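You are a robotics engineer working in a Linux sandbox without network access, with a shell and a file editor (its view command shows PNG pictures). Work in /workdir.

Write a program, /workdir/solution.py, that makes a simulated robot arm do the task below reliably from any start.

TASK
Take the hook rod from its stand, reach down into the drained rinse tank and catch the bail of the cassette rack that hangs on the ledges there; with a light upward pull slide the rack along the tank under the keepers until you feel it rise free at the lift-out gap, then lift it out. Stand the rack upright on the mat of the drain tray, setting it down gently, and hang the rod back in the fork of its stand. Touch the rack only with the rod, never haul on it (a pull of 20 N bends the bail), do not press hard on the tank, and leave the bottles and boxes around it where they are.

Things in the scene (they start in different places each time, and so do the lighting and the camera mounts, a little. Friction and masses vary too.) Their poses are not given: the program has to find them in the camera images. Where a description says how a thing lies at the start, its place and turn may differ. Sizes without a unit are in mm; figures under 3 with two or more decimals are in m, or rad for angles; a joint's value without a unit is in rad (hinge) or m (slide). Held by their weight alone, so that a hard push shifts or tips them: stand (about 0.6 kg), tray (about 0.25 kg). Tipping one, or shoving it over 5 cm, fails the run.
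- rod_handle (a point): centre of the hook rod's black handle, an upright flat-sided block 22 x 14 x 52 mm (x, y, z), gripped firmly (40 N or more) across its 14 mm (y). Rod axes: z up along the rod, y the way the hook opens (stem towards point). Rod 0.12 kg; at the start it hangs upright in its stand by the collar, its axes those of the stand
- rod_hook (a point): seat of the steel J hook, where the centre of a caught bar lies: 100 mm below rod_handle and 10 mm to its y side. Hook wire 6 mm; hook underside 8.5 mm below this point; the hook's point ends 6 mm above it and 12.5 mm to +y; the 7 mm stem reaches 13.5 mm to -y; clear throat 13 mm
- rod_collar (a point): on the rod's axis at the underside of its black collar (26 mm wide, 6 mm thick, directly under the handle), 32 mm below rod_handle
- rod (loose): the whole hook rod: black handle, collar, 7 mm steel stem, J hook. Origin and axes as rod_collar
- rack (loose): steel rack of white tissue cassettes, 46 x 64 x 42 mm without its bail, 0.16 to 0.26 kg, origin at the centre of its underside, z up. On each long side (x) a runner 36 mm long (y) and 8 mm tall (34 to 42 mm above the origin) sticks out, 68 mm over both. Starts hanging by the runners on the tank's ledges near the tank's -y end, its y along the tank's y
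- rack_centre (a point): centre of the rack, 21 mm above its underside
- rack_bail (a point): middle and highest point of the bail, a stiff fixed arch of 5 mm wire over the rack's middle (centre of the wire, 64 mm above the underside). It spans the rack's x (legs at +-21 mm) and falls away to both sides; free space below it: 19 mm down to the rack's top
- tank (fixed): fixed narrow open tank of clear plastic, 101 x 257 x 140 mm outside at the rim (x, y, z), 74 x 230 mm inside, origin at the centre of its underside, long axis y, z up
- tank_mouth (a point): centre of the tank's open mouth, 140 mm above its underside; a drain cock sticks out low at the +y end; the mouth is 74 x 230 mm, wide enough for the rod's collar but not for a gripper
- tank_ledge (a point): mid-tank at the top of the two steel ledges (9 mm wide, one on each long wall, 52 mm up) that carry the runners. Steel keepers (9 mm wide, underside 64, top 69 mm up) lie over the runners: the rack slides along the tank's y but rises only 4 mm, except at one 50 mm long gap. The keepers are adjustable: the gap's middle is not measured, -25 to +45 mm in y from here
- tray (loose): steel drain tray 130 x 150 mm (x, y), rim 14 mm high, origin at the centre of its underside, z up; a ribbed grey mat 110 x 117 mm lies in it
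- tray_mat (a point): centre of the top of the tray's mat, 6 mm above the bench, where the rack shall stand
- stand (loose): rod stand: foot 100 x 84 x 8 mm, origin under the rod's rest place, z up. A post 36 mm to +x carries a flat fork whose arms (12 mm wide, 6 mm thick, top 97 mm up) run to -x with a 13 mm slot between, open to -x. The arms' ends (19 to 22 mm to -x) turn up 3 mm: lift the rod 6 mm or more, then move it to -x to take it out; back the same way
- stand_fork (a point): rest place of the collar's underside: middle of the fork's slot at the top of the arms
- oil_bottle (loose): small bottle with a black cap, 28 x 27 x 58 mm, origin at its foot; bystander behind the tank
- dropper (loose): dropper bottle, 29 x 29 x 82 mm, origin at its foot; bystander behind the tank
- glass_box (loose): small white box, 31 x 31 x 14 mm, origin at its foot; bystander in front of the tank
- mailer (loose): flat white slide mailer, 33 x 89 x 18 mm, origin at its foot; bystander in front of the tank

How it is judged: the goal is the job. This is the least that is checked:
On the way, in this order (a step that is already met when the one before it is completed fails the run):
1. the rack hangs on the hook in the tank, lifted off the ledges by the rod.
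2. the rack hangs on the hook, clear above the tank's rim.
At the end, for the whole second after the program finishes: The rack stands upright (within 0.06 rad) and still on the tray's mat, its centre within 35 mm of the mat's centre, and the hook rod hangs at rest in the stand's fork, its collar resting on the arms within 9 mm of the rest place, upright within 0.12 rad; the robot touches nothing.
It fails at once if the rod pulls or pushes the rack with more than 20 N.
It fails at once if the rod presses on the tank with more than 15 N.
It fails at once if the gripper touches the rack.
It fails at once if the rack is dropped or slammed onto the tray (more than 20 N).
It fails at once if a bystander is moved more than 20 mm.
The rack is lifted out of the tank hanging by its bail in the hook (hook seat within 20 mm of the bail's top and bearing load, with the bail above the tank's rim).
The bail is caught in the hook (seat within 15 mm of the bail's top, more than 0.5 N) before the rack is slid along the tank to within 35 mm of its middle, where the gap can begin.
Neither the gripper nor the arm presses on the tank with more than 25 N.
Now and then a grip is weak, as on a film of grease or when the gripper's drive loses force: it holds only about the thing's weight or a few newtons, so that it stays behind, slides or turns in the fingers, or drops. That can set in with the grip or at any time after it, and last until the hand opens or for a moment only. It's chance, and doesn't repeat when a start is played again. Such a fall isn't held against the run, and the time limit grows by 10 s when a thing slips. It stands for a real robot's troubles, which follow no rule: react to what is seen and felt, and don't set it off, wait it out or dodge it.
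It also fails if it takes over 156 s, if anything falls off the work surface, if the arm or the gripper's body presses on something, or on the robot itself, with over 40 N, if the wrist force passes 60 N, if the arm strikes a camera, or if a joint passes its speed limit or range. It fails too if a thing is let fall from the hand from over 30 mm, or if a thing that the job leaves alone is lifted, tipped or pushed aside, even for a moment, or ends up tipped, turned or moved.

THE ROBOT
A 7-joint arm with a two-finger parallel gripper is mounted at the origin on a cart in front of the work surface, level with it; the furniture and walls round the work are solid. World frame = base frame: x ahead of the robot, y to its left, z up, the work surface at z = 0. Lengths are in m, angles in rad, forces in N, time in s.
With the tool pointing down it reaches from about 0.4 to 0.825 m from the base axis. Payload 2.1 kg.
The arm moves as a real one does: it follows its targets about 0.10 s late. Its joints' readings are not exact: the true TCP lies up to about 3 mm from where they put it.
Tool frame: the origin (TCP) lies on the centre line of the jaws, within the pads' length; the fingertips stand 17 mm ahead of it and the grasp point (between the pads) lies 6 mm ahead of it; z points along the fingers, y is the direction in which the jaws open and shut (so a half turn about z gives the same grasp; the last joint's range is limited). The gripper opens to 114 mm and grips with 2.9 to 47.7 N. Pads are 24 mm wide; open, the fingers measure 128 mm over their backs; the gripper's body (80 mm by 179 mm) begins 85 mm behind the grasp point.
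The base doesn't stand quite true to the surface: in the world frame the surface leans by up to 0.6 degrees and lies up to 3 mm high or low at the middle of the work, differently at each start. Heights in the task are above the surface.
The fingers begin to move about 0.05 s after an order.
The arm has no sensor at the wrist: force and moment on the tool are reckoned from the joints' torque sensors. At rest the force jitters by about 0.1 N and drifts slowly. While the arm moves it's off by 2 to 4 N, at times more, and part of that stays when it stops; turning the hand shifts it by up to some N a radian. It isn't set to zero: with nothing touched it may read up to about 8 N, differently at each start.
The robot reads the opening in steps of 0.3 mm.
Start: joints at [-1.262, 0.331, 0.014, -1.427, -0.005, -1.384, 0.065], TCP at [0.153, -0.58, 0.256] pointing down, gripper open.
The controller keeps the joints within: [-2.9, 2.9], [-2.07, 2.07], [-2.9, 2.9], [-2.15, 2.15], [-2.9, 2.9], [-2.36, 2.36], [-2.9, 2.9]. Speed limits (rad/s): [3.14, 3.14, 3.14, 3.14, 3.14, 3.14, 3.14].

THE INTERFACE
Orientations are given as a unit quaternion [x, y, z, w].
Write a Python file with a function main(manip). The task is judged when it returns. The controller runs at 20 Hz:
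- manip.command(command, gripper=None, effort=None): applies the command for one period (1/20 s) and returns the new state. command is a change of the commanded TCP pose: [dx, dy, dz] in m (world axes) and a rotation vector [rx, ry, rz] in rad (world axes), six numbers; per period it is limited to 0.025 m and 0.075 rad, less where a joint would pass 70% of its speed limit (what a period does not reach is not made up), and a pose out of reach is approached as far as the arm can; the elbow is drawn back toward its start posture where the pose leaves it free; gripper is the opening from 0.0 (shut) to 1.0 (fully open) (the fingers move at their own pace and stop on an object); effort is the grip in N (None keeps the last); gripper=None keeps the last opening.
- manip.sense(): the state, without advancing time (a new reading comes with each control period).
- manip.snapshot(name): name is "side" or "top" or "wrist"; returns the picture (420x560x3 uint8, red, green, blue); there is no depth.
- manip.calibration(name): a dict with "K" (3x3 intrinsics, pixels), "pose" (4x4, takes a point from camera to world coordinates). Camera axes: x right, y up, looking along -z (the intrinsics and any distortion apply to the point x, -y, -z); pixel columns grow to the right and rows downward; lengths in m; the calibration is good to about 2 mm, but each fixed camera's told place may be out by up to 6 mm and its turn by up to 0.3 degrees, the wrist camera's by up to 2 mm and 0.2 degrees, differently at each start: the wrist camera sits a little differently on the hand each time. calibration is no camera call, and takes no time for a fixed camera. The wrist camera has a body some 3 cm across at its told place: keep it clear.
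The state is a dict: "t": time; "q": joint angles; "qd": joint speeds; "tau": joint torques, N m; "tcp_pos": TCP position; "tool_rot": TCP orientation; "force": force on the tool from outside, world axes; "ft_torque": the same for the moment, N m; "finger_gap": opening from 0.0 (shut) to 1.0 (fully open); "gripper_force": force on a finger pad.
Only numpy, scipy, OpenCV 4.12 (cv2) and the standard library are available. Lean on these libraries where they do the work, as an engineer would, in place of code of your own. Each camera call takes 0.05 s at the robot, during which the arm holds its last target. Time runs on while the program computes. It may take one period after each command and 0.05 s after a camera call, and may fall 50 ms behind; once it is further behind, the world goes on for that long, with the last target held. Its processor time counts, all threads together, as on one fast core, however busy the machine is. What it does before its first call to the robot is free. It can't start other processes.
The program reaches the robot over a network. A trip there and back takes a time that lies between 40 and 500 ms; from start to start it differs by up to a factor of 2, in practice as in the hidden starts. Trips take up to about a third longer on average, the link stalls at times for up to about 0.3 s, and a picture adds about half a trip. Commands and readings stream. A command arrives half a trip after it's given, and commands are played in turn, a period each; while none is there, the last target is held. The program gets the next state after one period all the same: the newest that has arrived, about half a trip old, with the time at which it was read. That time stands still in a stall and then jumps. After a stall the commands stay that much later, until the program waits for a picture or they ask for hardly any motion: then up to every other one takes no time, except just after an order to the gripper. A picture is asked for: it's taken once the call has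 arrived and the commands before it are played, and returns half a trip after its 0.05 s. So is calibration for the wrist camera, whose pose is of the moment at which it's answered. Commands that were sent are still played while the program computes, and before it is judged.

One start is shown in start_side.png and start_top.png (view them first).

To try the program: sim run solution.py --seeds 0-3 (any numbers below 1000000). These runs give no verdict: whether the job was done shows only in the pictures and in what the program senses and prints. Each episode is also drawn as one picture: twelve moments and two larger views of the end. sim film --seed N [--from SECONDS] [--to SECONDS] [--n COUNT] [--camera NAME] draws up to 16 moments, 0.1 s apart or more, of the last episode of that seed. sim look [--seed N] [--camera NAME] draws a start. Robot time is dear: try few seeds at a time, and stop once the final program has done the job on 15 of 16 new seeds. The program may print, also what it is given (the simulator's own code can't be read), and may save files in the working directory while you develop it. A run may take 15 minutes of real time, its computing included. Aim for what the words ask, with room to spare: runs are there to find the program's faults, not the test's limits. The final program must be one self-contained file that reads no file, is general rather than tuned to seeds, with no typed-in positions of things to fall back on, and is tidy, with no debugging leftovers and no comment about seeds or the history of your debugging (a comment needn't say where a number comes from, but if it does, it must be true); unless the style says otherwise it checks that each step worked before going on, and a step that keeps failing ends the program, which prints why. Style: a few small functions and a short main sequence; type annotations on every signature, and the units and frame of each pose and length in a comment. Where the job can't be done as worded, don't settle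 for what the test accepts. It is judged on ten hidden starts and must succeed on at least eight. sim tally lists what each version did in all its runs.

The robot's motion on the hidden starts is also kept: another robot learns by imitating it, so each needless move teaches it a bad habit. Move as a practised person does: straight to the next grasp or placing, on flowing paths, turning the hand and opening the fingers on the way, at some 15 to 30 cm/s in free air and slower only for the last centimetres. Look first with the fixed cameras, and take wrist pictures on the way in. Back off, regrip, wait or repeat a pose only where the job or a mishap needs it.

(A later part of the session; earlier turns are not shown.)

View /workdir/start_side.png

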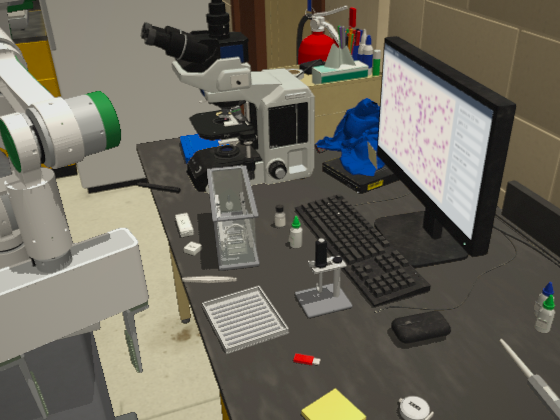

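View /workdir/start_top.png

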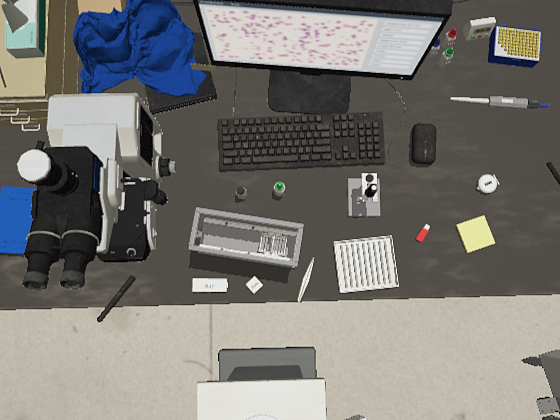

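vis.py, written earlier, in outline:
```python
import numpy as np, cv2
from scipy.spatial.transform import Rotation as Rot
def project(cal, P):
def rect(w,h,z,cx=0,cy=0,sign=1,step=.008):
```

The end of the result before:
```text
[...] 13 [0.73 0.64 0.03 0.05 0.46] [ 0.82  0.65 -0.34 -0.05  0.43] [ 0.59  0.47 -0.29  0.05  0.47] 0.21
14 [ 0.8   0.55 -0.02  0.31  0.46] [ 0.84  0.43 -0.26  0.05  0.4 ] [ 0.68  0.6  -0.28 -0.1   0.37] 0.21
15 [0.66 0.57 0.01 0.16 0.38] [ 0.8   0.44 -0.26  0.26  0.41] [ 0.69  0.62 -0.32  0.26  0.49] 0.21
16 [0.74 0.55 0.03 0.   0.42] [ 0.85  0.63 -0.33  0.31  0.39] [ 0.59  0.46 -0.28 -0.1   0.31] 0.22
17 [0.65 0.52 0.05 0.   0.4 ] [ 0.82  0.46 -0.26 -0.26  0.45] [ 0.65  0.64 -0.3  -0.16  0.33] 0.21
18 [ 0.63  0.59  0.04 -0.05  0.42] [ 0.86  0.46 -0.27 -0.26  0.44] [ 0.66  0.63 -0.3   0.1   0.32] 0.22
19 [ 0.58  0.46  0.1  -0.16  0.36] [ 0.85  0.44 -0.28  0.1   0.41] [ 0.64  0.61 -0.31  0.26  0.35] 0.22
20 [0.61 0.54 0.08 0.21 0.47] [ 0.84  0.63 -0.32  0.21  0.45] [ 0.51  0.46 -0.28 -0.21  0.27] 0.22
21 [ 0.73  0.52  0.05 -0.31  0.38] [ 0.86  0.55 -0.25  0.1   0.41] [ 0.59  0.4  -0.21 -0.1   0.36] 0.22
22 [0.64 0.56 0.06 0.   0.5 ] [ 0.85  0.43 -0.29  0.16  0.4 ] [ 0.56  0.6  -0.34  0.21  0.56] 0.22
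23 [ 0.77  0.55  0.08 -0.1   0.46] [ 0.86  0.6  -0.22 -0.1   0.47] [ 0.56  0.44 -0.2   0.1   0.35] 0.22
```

```bash
cd /workdir; sed '/^if __name__/,$d' vis.py > probe2.py; cat >> probe2.py <<'E'
import pickle,time
def down(yaw): return Rot.from_euler('z',yaw)*Rot.from_euler('x',np.pi)
def main(m):
    log=[];pics=[]
    img=m.snapshot('top');cal=m.calibration('top');pics.append(('top',img,cal,m.sense()))
    tank,tray,stand=[search(img,cal,M) for M in (TANK,TRAY,STAND)]
    print(np.round([tank,tray,stand],3))
    s=m.sense();st={'p':s['tcp_pos'].copy(),'R':Rot.from_quat(s['tool_rot'])}
    def move(p,R,v=.2):
        p0,R0=st['p'],st['R'];rv=(R*R0.inv()).as_rotvec();p=np.array(p)
        n=int(max(np.linalg.norm(p-p0)/v*1.57*20,np.linalg.norm(rv)*1.57/.05,6));a=0
        for i in range(1,n+1):
            b=.5-.5*np.cos(np.pi*i/n);s=m.command(np.r_[(p-p0)*(b-a),rv*(b-a)]);a=b
            log.append((p0+(p-p0)*b,s))
        st['p'],st['R']=p,R
    def snap():
        im=m.snapshot('wrist');s=m.sense();c=m.calibration('wrist');s2=m.sense();pics.append(('wrist',im,c,s2))
        print(s['t'],s2['t'],np.round(1000*(s['tcp_pos']-st['p']),1),np.round(1000*(s2['tcp_pos']-st['p']),1),np.round((Rot.from_quat(s2['tool_rot'])*st['R'].inv()).as_rotvec(),4),s2['force'].round(1),s2['q'].round(2))
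    move([*stand[1:3],.26],down(stand[3]));snap()
    move([*stand[1:3],.20],down(stand[3]));snap()
    move([*stand[1:3],.30],down(stand[3]))
    c=np.array(tank[1:3])+.09*np.array([np.sin(tank[3]),-np.cos(tank[3])])
    move([*c,.30],down(tank[3]));snap()
    move([*c,.25],down(tank[3]));snap()
    move([*c,.19],down(tank[3]));snap()
    move([*c,.28],down(tank[3]))
    move([*tray[1:3],.25],down(tray[3]));snap()
    pickle.dump((pics,log,(tank,tray,stand)),open(f'/workdir/d/q{time.time():.3f}.pkl','wb'))
E
sim run probe2.py --seeds 1; cat > v2.py <<'E'
import pickle,glob,cv2,numpy as np
pics,log,_=pickle.load(open(sorted(glob.glob('d/q*.pkl'))[-1],'rb'))
ims=[cv2.resize(p[1],None,fx=1.5,fy=1.5,interpolation=cv2.INTER_CUBIC) for p in pics[1:]]
cv2.imwrite('pics/m.png',np.vstack([np.hstack(ims[i*2:i*2+2]) for i in range(3)])[...,::-1])
for p,s in log[::4]: print(round(s['t'],2),(p*1000).round(1),(s['tcp_pos']*1000).round(1),s['force'].round(1))
E
python3 v2.py
```

View /workdir/pics/m.png

```text
seed 1: ran (20.89 s, 0.2 s of it while the program computed)
  peaks (forces smoothed over 0.04 s; joint_speed as a share of its limit): {'wrist_N': 1.43, 'joint_speed': 0.14}
  printed:
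    [[ 0.672  0.582  0.012  0.052  0.378]
     [ 0.849  0.42  -0.25  -0.052  0.474]
     [ 0.639  0.585 -0.298 -0.105  0.431]]
    5.625 6.1417 [-2.8 -2.6  4.7] [-3.4 -2.7  4.7] [-0.006  -0.0033 -0.0045] [ 1.2  4.4 -1.4] [-0.58  0.41  0.24 -1.29 -0.1  -1.44 -0.24]
    7.4417 7.9583 [-0.2  0.9  5. ] [-1.9 -0.9  4.4] [-0.0053 -0.0045 -0.0009] [4.1 3.9 0.5] [-0.55  0.44  0.2  -1.39 -0.09 -1.32 -0.24]
    11.2333 11.7667 [-2.  -1.2  4.6] [-2.  -1.   4.6] [-0.0048 -0.0056 -0.0011] [ 3.3  4.2 -2.2] [-0.21  0.27  0.18 -1.4  -0.05 -1.47 -0.08]
    12.9667 13.5083 [-1.8 -0.9  5.4] [-1.9 -0.9  4.6] [-0.0047 -0.0056 -0.0009] [2.5 5.4 1.3] [-0.18  0.29  0.15 -1.48 -0.05 -1.37 -0.08]
    14.8333 15.3417 [-2.  -0.9  4.5] [-1.9 -0.9  4.5] [-0.0047 -0.0054 -0.0009] [ 2.7  6.1 -0.4] [-0.16  0.32  0.12 -1.57 -0.04 -1.24 -0.08]
    18.8167 19.3417 [-1.9 -0.8  4.6] [-2.  -0.9  4.6] [-0.0052 -0.0051 -0.001 ] [ 4.3  4.8 -1.3] [-0.36  0.11 -0.11 -1.7   0.01 -1.32 -0.42]
seed 1 drawn, picture: /workdir/pics/film_3_1.png
1 run
0.79 [ 155.  -579.2  250.9] [ 154.9 -579.3  250.9] [-0.4 -1.7 -1.5]
1.01 [ 159.  -576.6  251. ] [ 154.9 -579.3  250.9] [-0.8 -1.2 -1.2]
1.22 [ 168.2 -570.6  251.2] [ 155.  -579.3  250.9] [-0.2 -1.2 -0.8]
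1.42 [ 182.3 -561.3  251.5] [ 154.9 -579.3  250.9] [-0.2 -1.2 -0.3]
1.6 [ 201.1 -549.   251.9] [ 156.3 -578.6  252.7] [ 1.  -1.7 -1.7]
1.78 [ 224.  -534.   252.4] [ 162.9 -573.8  255. ] [-1.  -2.8 -1.4]
2.0 [ 250.5 -516.7  252.9] [ 177.6 -564.1  256. ] [ 0.4 -2.3  0.8]
2.22 [ 279.9 -497.4  253.5] [ 197.3 -551.2  256.5] [ 1.  -2.9 -0.6]
2.38 [ 311.6 -476.6  254.2] [ 214.8 -539.8  256.9] [ 0.5 -0.7 -1. ]
2.62 [ 344.7 -454.9  254.9] [ 244.6 -520.2  257.5] [ 2.1 -1.2 -1.5]
2.82 [ 378.4 -432.9  255.6] [ 273.8 -501.1  258.2] [ 1.1 -1.4 -1.5]
3.02 [ 411.9 -410.9  256.3] [ 305.2 -480.6  258.8] [ 2.4 -0.7  0.7]
3.19 [ 444.4 -389.6  257. ] [ 334.1 -462.   259.3] [ 1.2 -1.3 -1.3]
3.42 [ 475.  -369.5  257.7] [ 370.  -435.2  260.2] [ 2.4  1.6 -1.1]
3.61 [ 503.1 -351.2  258.3] [ 401.6 -415.1  261.3] [ 2.3  1.3 -2.2]
3.8 [ 527.9 -334.9  258.8] [ 431.1 -397.7  261.6] [ 2.   2.9 -1.8]
4.02 [ 548.8 -321.2  259.2] [ 464.  -377.1  262.1] [ 1.5  2.8 -0.9]
4.22 [ 565.2 -310.4  259.6] [ 494.9 -356.2  262.7] [ 0.9  1.8 -2.6]
4.4 [ 576.9 -302.8  259.8] [ 519.4 -339.4  263.2] [ 2.3  2.2 -1. ]
4.62 [ 583.5 -298.5  260. ] [ 542.9 -324.5  263.8] [ 0.9  2.3 -0.4]
6.19 [ 585.  -297.5  258.2] [ 582.  -299.7  264.7] [ 0.8  4.1 -1.4]
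6.38 [ 585.  -297.5  224.8] [ 582.8 -298.7  264.7] [-0.4  4.3 -1.4]
6.58 [ 585.  -297.5  200. ] [ 583.  -298.4  264.7] [ 0.6  4.6 -1.3]
8.14 [ 585.  -297.5  216.5] [ 583.1 -298.3  204.4] [4.5 4.4 1.1]
8.36 [ 585.  -297.5  255.2] [ 583.2 -298.3  204.4] [4.2 3.9 1.1]
8.5 [ 585.  -297.5  290.5] [ 583.2 -298.3  204.4] [4.  4.4 1.2]
8.76 [ 585. -297.  300.] [ 581.  -297.9  212.7] [ 2.8  5.2 -3.7]
8.96 [ 585.1 -286.   300. ] [ 582.6 -298.5  250.1] [ 1.4  5.6 -3.8]
9.13 [ 585.4 -261.6  300. ] [ 582.9 -298.6  284.2] [ 3.2  3.7 -0.7]
9.34 [ 585.7 -227.2  300. ] [ 583.  -298.5  303.5] [ 2.4  5.8 -1.4]
9.55 [ 586.1 -187.4  300. ] [ 584.2 -292.5  306. ] [ 3.   4.3 -0.6]
9.75 [ 586.5 -147.7  300. ] [ 582.8 -271.1  305.3] [1.5 3.9 0.8]
9.95 [ 586.8 -113.3  300. ] [ 584.  -236.4  305. ] [ 3.6  2.1 -2.2]
10.16 [587.1 -88.9 300. ] [ 585.  -194.   304.9] [ 3.2  1.8 -0.5]
10.36 [587.2 -77.8 300. ] [ 585.1 -154.2  304.8] [ 3.9  3.5 -1.4]
11.88 [587.2 -77.4 280.6] [585.2 -78.3 304.6] [ 3.2  3.9 -2.3]
12.1 [587.2 -77.4 250. ] [585.2 -78.3 304.6] [ 3.2  3.7 -2.2]
13.7 [587.2 -77.4 225.2] [585.3 -78.3 254.6] [2.6 5.4 0.8]
13.9 [587.2 -77.4 191.8] [585.3 -78.3 254.6] [2.7 5.6 0.6]
15.47 [587.2 -77.4 199.8] [585.3 -78.3 194.5] [ 2.7  5.9 -0.1]
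15.7 [587.2 -77.4 235. ] [585.3 -78.3 194.5] [ 2.4  5.7 -0.4]
15.89 [587.2 -77.4 270.2] [585.3 -78.3 194.5] [ 2.   6.  -0.6]
16.08 [586.9 -77.7 279.9] [583.6 -78.1 198.4] [ 2.9  4.  -1. ]
16.28 [580.2 -84.6 278.7] [584.3 -78.4 225.4] [ 3.2  6.2 -2.7]
16.5 [ 565.1 -100.2  276. ] [585.1 -78.5 266.6] [ 2.3  5.8 -2.3]
16.7 [ 543.4 -122.6  272.1] [585.2 -78.5 283.6] [ 1.1  4.9 -0.8]
16.88 [ 517.4 -149.5  267.5] [584.  -81.7 285.3] [ 3.2  6.6 -1.9]
17.09 [ 489.8 -177.9  262.5] [569.1 -95.1 282.2] [ 3.3  6.3 -1.6]
17.3 [ 463.8 -204.8  257.9] [ 547.2 -117.9  278.1] [ 4.2  4.8 -1.6]
17.5 [ 442.1 -227.2  254. ] [ 521.6 -144.4  273.5] [ 4.1  4.9 -2.2]
17.68 [ 427.  -242.7  251.3] [ 496.4 -170.4  268.9] [ 3.8  5.8 -2.6]
17.9 [ 420.3 -249.7  250.1] [ 467.2 -200.5  263.7] [ 3.6  5.2 -0.3]
```

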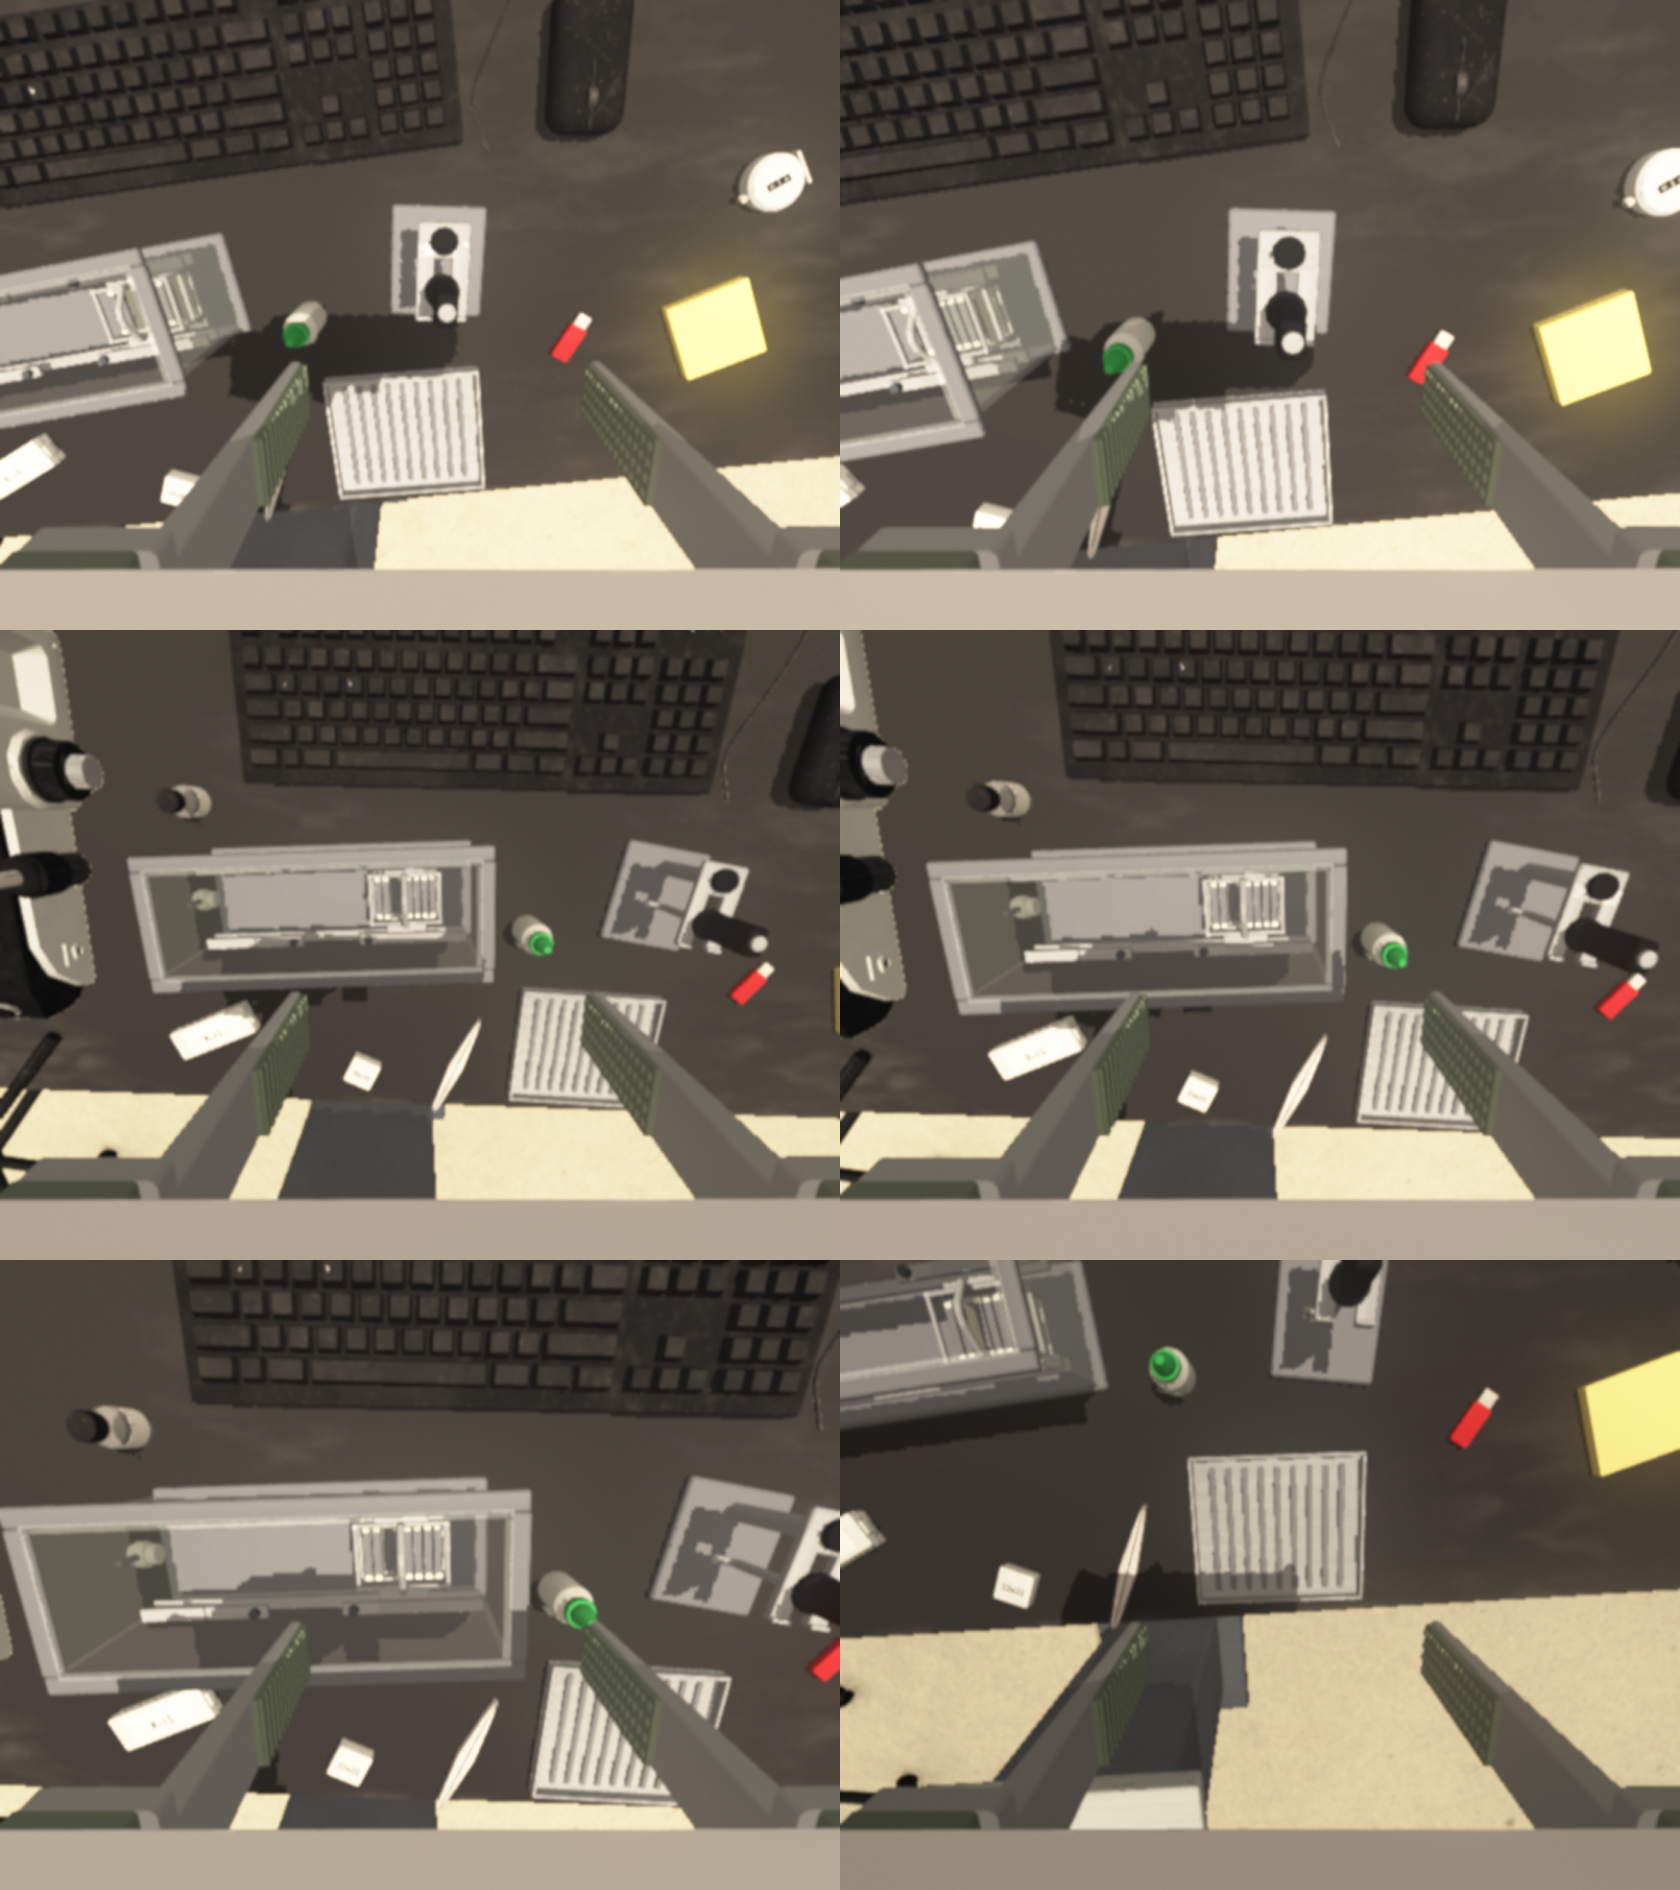

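```bash
cd /workdir; cat > v3.py <<'E'
import pickle,glob,cv2,numpy as np
from vis import *
pics,log,(tank,tray,stand)=pickle.load(open(sorted(glob.glob('d/q*.pkl'))[-1],'rb'))
def ortho(pic,pose,z,hx,hy,res=.0002):
    X,Y=np.meshgrid(np.arange(hx,-hx,-res),np.arange(hy,-hy,-res),indexing='ij')
    P=np.dstack([X,Y,X*0+z])@Rot.from_euler('z',pose[3]).as_matrix().T+[pose[1],pose[2],0]
    im=cv2.remap(pic[1],project(pic[2],P).astype(np.float32),None,cv2.INTER_CUBIC)
    for i in range(0,im.shape[0],50): im[i,::5]=(255,0,0)
    for i in range(0,im.shape[1],50): im[::5,i]=(255,0,0)
    return im
a=np.hstack([ortho(pics[2],stand,.097,.07,.06),ortho(pics[2],stand,.008,.07,.06),ortho(pics[5],stand,.097,.07,.06)])
b=ortho(pics[5],tank,.14,.07,.18)
cv2.imwrite('pics/m.png',np.vstack([a,b[:,:1800]])[...,::-1])
for p in pics[1:]:
    T=np.eye(4);T[:3,:3]=Rot.from_quat(p[3]['tool_rot']).as_matrix();T[:3,3]=p[3]['tcp_pos'];print((np.linalg.inv(T)@p[2]['pose'])[:3].round(4).ravel())
E
python3 v3.py
```

View /workdir/pics/m.png

```text
[-9.000e-04  9.592e-01  2.827e-01  8.480e-02  1.000e+00  7.000e-04
  6.000e-04 -1.330e-02  4.000e-04  2.827e-01 -9.592e-01 -1.623e-01]
[-8.000e-04  9.592e-01  2.827e-01  8.480e-02  1.000e+00  7.000e-04
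  6.000e-04 -1.330e-02  4.000e-04  2.827e-01 -9.592e-01 -1.623e-01]
[-8.000e-04  9.592e-01  2.827e-01  8.480e-02  1.000e+00  7.000e-04
  6.000e-04 -1.330e-02  4.000e-04  2.827e-01 -9.592e-01 -1.623e-01]
[-9.000e-04  9.592e-01  2.827e-01  8.480e-02  1.000e+00  7.000e-04
  6.000e-04 -1.330e-02  4.000e-04  2.827e-01 -9.592e-01 -1.623e-01]
[-9.000e-04  9.592e-01  2.827e-01  8.480e-02  1.000e+00  7.000e-04
  6.000e-04 -1.330e-02  4.000e-04  2.827e-01 -9.592e-01 -1.623e-01]
[-8.000e-04  9.592e-01  2.827e-01  8.480e-02  1.000e+00  7.000e-04
  6.000e-04 -1.330e-02  4.000e-04  2.827e-01 -9.592e-01 -1.623e-01]
```

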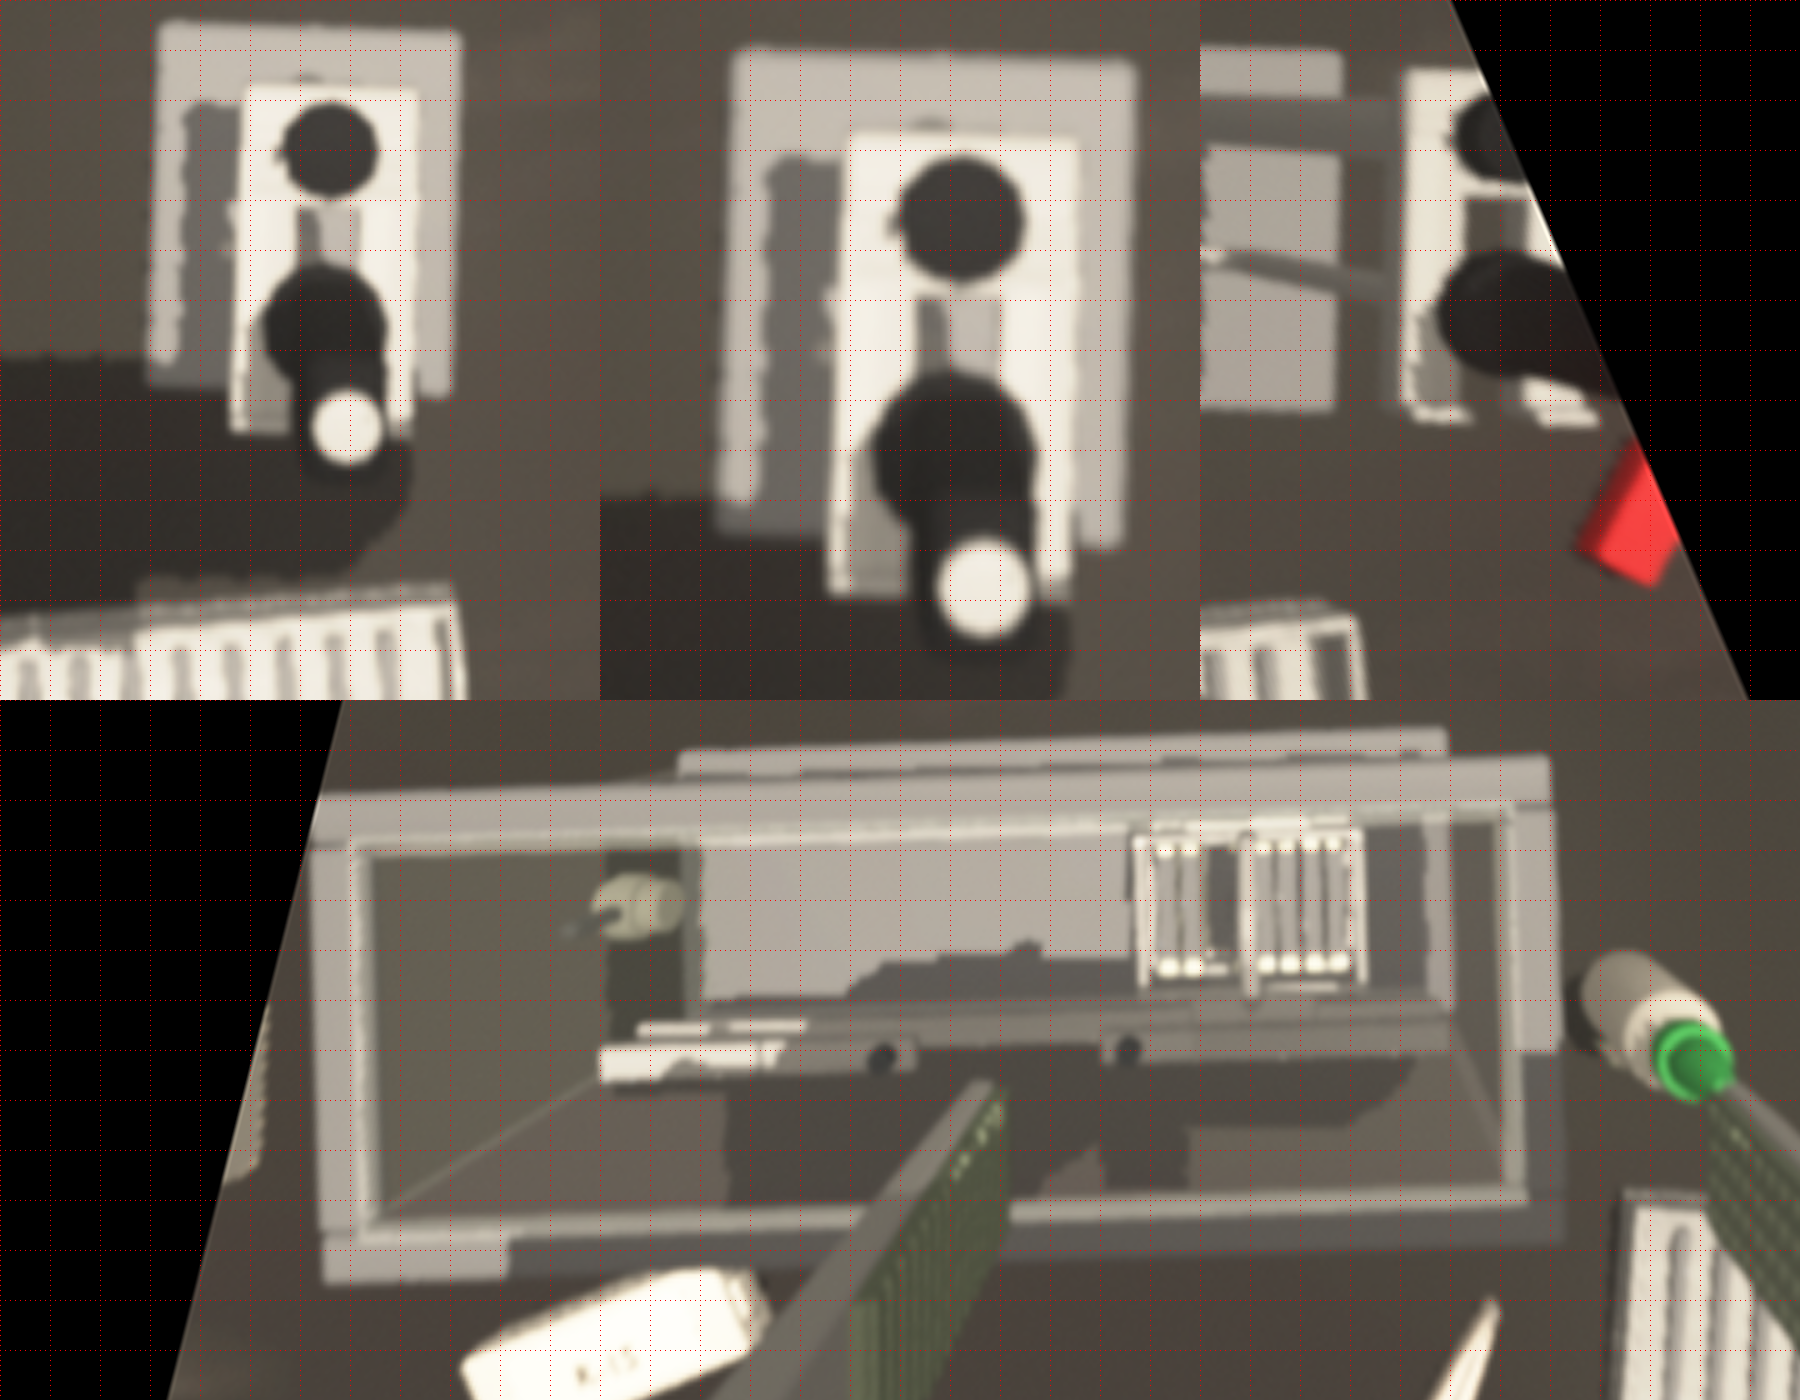

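```bash
cd /workdir; cat > fit.py <<'E'
import pickle,glob,cv2,numpy as np
from vis import *
from scipy.optimize import least_squares
from scipy.ndimage import map_coordinates
def place(x,M):
    R=Rot.from_euler('z',x[3]).as_matrix()
    return M[:,:3]@R.T+x[:3], np.c_[M[:,3:5],M[:,0]*0]@R.T
def edges(img,cal,P,N,reach):
    g=cv2.cvtColor(img,cv2.COLOR_RGB2GRAY).astype(np.float32)
    u=project(cal,P);t=project(cal,P+1e-3*np.cross(N,[0,0,1]))-u;t/=np.linalg.norm(t,axis=1)[:,None]
    n=t[:,::-1]*[1,-1]; n*=np.sign(np.sum(n*(project(cal,P+1e-3*N)-u),1))[:,None]
    s=np.arange(-reach-1,reach+1.01,.25)
    q=u[:,None,None]+s[None,:,None,None]*n[:,None,None]+np.array([-1,0,1])[None,None,:,None]*t[:,None,None]
    pr=map_coordinates(g,[q[...,1],q[...,0]],order=1,cval=np.nan).mean(2)
    from scipy.ndimage import gaussian_filter1d
    d=gaussian_filter1d(pr,2,axis=1,order=1)[:,4:-4]*4
    k=np.nan_to_num(d).argmax(1);i=np.arange(len(k));ok=(k>0)&(k<d.shape[1]-1)&(d[i,k]>4);k=k.clip(1,d.shape[1]-2)
    a,b,c=d[i,k-1],d[i,k],d[i,k+1]
    o=s[4:-4][k]+.25*.5*(a-c)/(a-2*b+c-1e-9)
    return u+np.nan_to_num(o)[:,None]*n,n,ok
def fit(views,mf,x0,reaches=(8,4,2,2)):
    x=np.array(x0,float)
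    for r in reaches:
        E=[edges(v[1],v[2],*place(x,mf(x)),r) for v in views]
        def res(x):
            P=place(x,mf(x))[0]
            return np.concatenate([np.sum((project(v[2],P)-e)*n,1)[ok] for v,(e,n,ok) in zip(views,E)])
        o=least_squares(res,x,loss='cauchy',f_scale=r/5,x_scale=.001);x=o.x
    return x,np.median(abs(o.fun)),len(o.fun)
def box(w,h,z,cx=0,cy=0,sign=1,n=(14,30)):
    out=[]
    for ax,(a,b) in enumerate(((w,h),(h,w))):
        for s in (-1,1):
            for t in np.linspace(-.45,.45,n[1-ax])*b:
                p=np.zeros(3);nn=np.zeros(2);p[ax]=s*a/2;p[1-ax]=t;p+=[cx,cy,z];nn[ax]=-s*sign
                out.append([*p,*nn])
    return np.array(out)
if __name__=='__main__':
    np.set_printoptions(precision=4,suppress=True)
    pics,log,(tank,tray,stand)=pickle.load(open(sorted(glob.glob('d/q*.pkl'))[-1],'rb'))
    print('tank',fit(pics[1:],lambda x:np.vstack([box(x[4],x[5],.14),box(x[6],x[7],.14,sign=-1)]),[*tank[1:3],0,tank[3],.098,.25,.072,.226]))
    print('foot',fit(pics[1:6],lambda x:box(x[4],x[5],.008,n=(20,20)),[*stand[1:3],0,stand[3],.098,.08]))
    print('fork',fit(pics[1:5],lambda x:box(x[4],x[5],.097,cx=.014,n=(20,20)),[*stand[1:3],0,stand[3],.07,.036]))
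    print('tray',fit([pics[i] for i in (1,2,3,6)],lambda x:box(x[4],x[5],.014,n=(20,20)),[*tray[1:3],0,tray[3],.13,.15]))
    for v in pics:
        print(fit([v],lambda x:np.vstack([box(.101,.257,.14),box(.074,.23,.14,sign=-1)]),[*tank[1:3],0,tank[3]]))
E
python3 fit.py
```

```text
tank (array([ 0.586 ,  0.013 , -0.0048,  0.0685,  0.0993,  0.2511,  0.0739,
        0.2177]), np.float64(0.6801363439776283), 372)
foot (array([ 0.5929, -0.3044, -0.0098, -0.1361,  0.0995,  0.0834]), np.float64(0.4595007152784698), 222)
fork (array([ 0.5877, -0.3025, -0.0014, -0.1375,  0.0709,  0.0363]), np.float64(0.32519724236228753), 150)
tray (array([ 0.4234, -0.2574, -0.0044, -0.0209,  0.1304,  0.1521]), np.float64(0.45118282670393695), 274)
(array([ 0.5833,  0.0111, -0.0071,  0.0761]), np.float64(0.2384001275820073), 165)
(array([ 0.5829,  0.0129, -0.0001,  0.0791]), np.float64(0.2682371945973996), 59)
(array([ 0.5833,  0.0162, -0.0083,  0.0814]), np.float64(0.5158636194472677), 37)
(array([ 0.5852,  0.0073, -0.0002,  0.081 ]), np.float64(0.4330286484942264), 174)
(array([ 0.5868,  0.0071, -0.0087,  0.0814]), np.float64(0.4968031510655955), 165)
(array([ 0.5867,  0.0073, -0.0064,  0.0846]), np.float64(0.553066951918039), 161)
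(array([ 0.5885,  0.0319, -0.0269,  0.0833]), np.float64(0.143844568977919), 34)
```

```bash
cd /workdir; cat > v4.py <<'E'
from fit import *
np.set_printoptions(precision=4,suppress=True)
pics,log,(tank,tray,stand)=pickle.load(open(sorted(glob.glob('d/q*.pkl'))[-1],'rb'))
g=pics[3][1].astype(float).mean(2)
print([round(372+ (lambda d:(d*np.arange(len(d))).sum()/d.sum())(np.diff(g[376:386,x-3:x+3].mean(1))**2),2) for x in (5,40,100,200,280,360,460,520,555)])
mf=lambda x:box(x[4],x[5],.14)
for idx in ([3,4,5],[1,2,3,4,5],[3,4,5,6]):
  r=fit([pics[i] for i in idx],mf,[.586,.009,0,.08,.098,.252],(4,2,1.5));print(r)
  print(fit([pics[i] for i in idx],lambda x:box(x[4],x[5],.14,sign=-1),[.586,.009,0,.08,.074,.23],(3,2,1.5)))
x=r[0]
def ov(v,P,S=5):
    im=cv2.resize(v[1],None,fx=S,fy=S,interpolation=cv2.INTER_CUBIC)
    for u in project(v[2],P): cv2.circle(im,tuple(np.rint((u+.5)*S-.5).astype(int)),2,(255,0,0),-1)
    return im
P=place(x,np.vstack([mf(x),box(.074,.23,.14)]))[0]
cv2.imwrite('pics/m.png',np.vstack([ov(pics[5],P)[700:1500,:1900],ov(pics[3],P)[650:1250,:1900],ov(pics[2],P)[750:1550,:1900]])[...,::-1])
E
python3 v4.py
```

View /workdir/pics/m.png

```text
[np.float64(374.86), np.float64(374.85), np.float64(375.38), np.float64(374.55), np.float64(374.4), np.float64(374.88), np.float64(374.59), np.float64(374.09), np.float64(373.83)]
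(array([0.5905, 0.0074, 0.0055, 0.0841, 0.0945, 0.2504]), np.float64(0.24631258511916387), 169)
(array([ 0.5788,  0.0139, -0.0266,  0.0841,  0.0817,  0.2513]), np.float64(0.1512037874723568), 186)
(array([0.589 , 0.0082, 0.0005, 0.0804, 0.0966, 0.2547]), np.float64(0.2604067285535979), 193)
(array([ 0.5862,  0.0086, -0.0001,  0.0836,  0.0772,  0.2315]), np.float64(0.18502486532386023), 146)
(array([ 0.5864,  0.0094, -0.0069,  0.0806,  0.1   ,  0.261 ]), np.float64(0.30864214404385304), 176)
(array([ 0.586 ,  0.0088, -0.0011,  0.0839,  0.0773,  0.2322]), np.float64(0.16572464394577208), 149)
```

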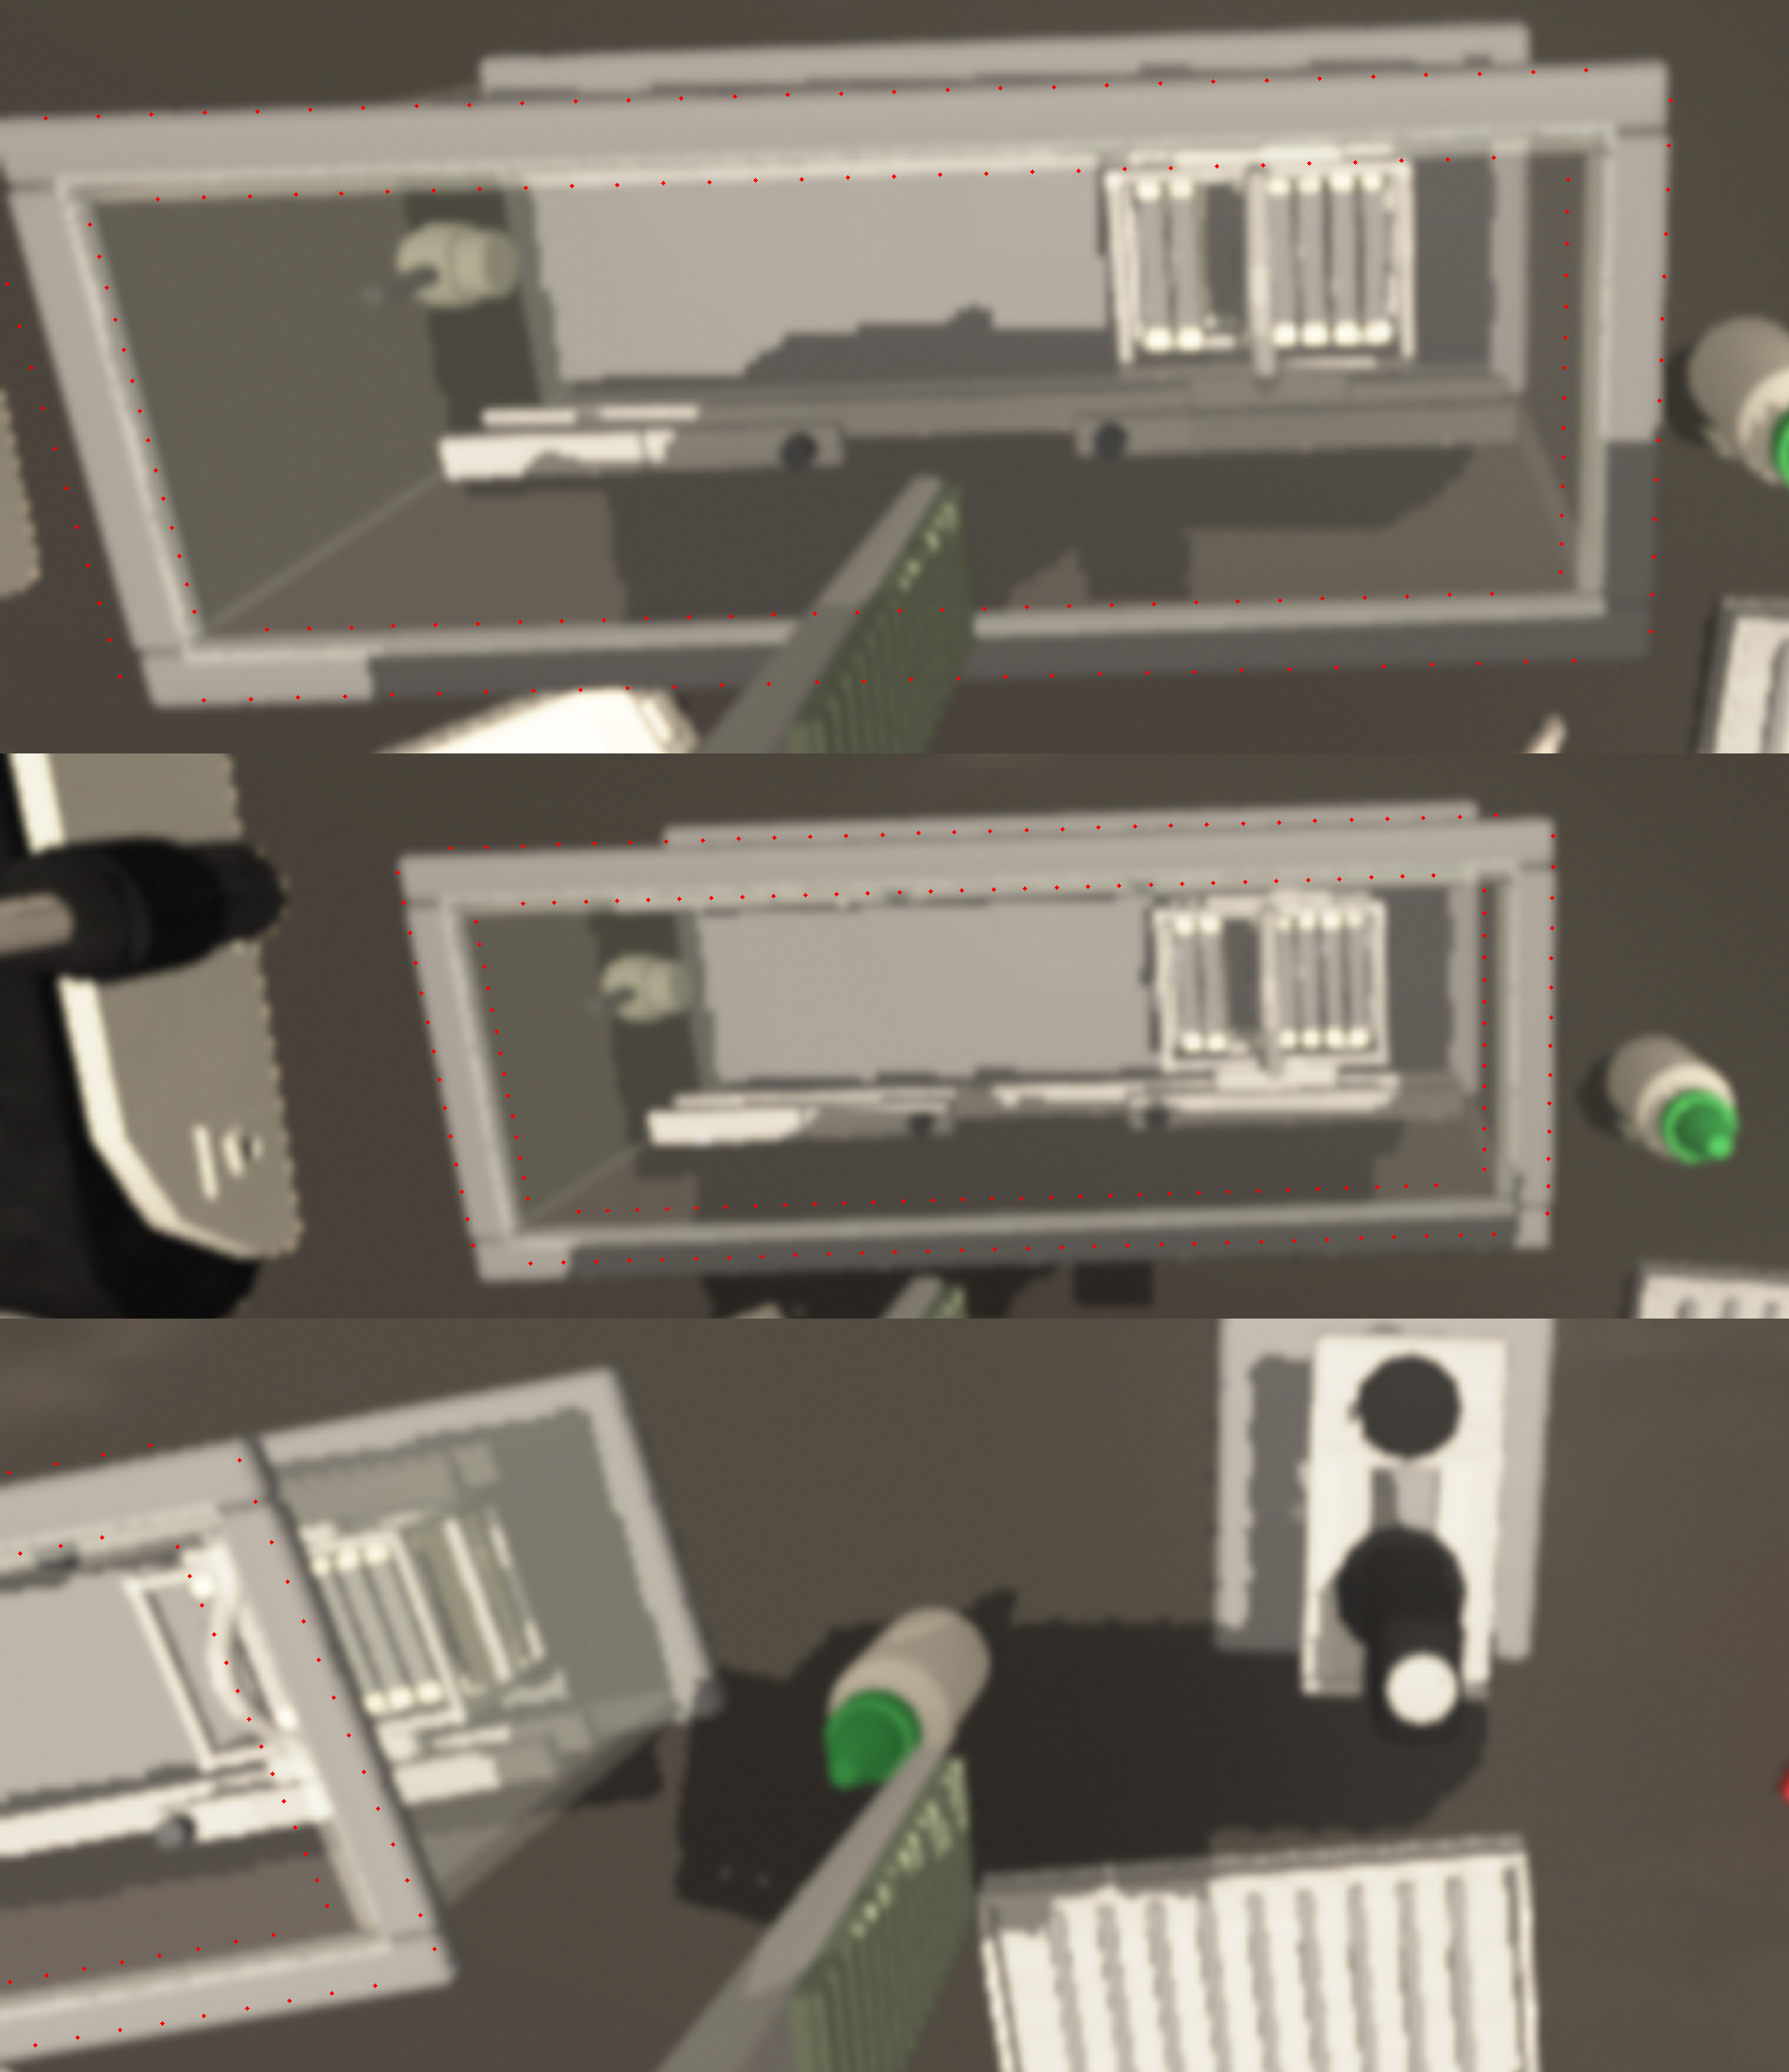

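```bash
cd /workdir; cat > ba.py <<'E'
from fit import *
np.set_printoptions(precision=4,suppress=True)
pics,log,_=pickle.load(open(sorted(glob.glob('d/q*.pkl'))[0],'rb'))
V=pics[1:];sift=cv2.SIFT_create(contrastThreshold=.01,enable_precise_upscale=True)
mask=np.zeros((420,560),np.uint8);mask[:235]=255;mask[:330,:120]=255;mask[:330,480:]=255;mask[:370,215:380]=255
F=[sift.detectAndCompute(cv2.cvtColor(v[1],cv2.COLOR_RGB2GRAY),mask) for v in V]
pairs=[]
for i in range(6):
  for j in range(i+1,6):
    mm=[a for a,b in cv2.BFMatcher().knnMatch(F[i][1],F[j][1],k=2) if a.distance<.7*b.distance]
    pairs.append((i,j,np.array([F[i][0][a.queryIdx].pt for a in mm]),np.array([F[j][0][a.trainIdx].pt for a in mm])))
print([len(p[2]) for p in pairs])
def rays(v,u,x):
    K=v[2]['K'].copy();K[0,0]*=1+x[1];K[1,1]*=1+x[1]
    n=cv2.undistortPoints(u[:,None],K,np.array([x[0],x[5],0,0]))[:,0]
    return np.c_[n[:,0],-n[:,1],-np.ones(len(n))]@Rot.from_rotvec(x[2:5]).as_matrix().T@v[2]['pose'][:3,:3].T
def res(x):
    r=[]
    for i,j,a,b in pairs:
        if len(a)<5: continue
        A,B=rays(V[i],a,x),rays(V[j],b,x);t=V[j][2]['pose'][:3,3]-V[i][2]['pose'][:3,3]
        n=np.cross(t,A);n/=np.linalg.norm(n,axis=1)[:,None]
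        r.append(np.sum(n*B,1)*311)
    return np.concatenate(r)
for free in ([2,3,4],[0,2,3,4],[1,2,3,4],[0,1,2,3,4],[0,1,2,3,4,5]):
    def f(y): x=np.zeros(6);x[free]=y;return res(x)
    o=least_squares(f,np.zeros(len(free)),loss='cauchy',f_scale=.3);print(free,o.x,o.cost,np.median(abs(o.fun)))
E
python3 ba.py
```

```text
[374, 61, 60, 66, 34, 59, 69, 60, 18, 460, 250, 27, 337, 25, 21]
[2, 3, 4] [ 0.0144  0.0043 -0.0138] 304.69534836862016 1.0968915291284997
[0, 2, 3, 4] [ 0.0176  0.0145  0.0052 -0.0161] 302.106847061115 1.0948487328428238
[1, 2, 3, 4] [4634.8201    0.2713   -0.0217    0.236 ] 6.487463972853601 0.031417694641913685
[0, 1, 2, 3, 4] [18830549.0379      845.1967        0.2707       -0.0277        0.2811] 6.413178571649236 0.029763414258676804
[0, 1, 2, 3, 4, 5] [33548351.9362     1357.4436        0.2697       -0.0465        0.4175
       -0.134 ] 6.425654615472561 0.029160452554685978
```

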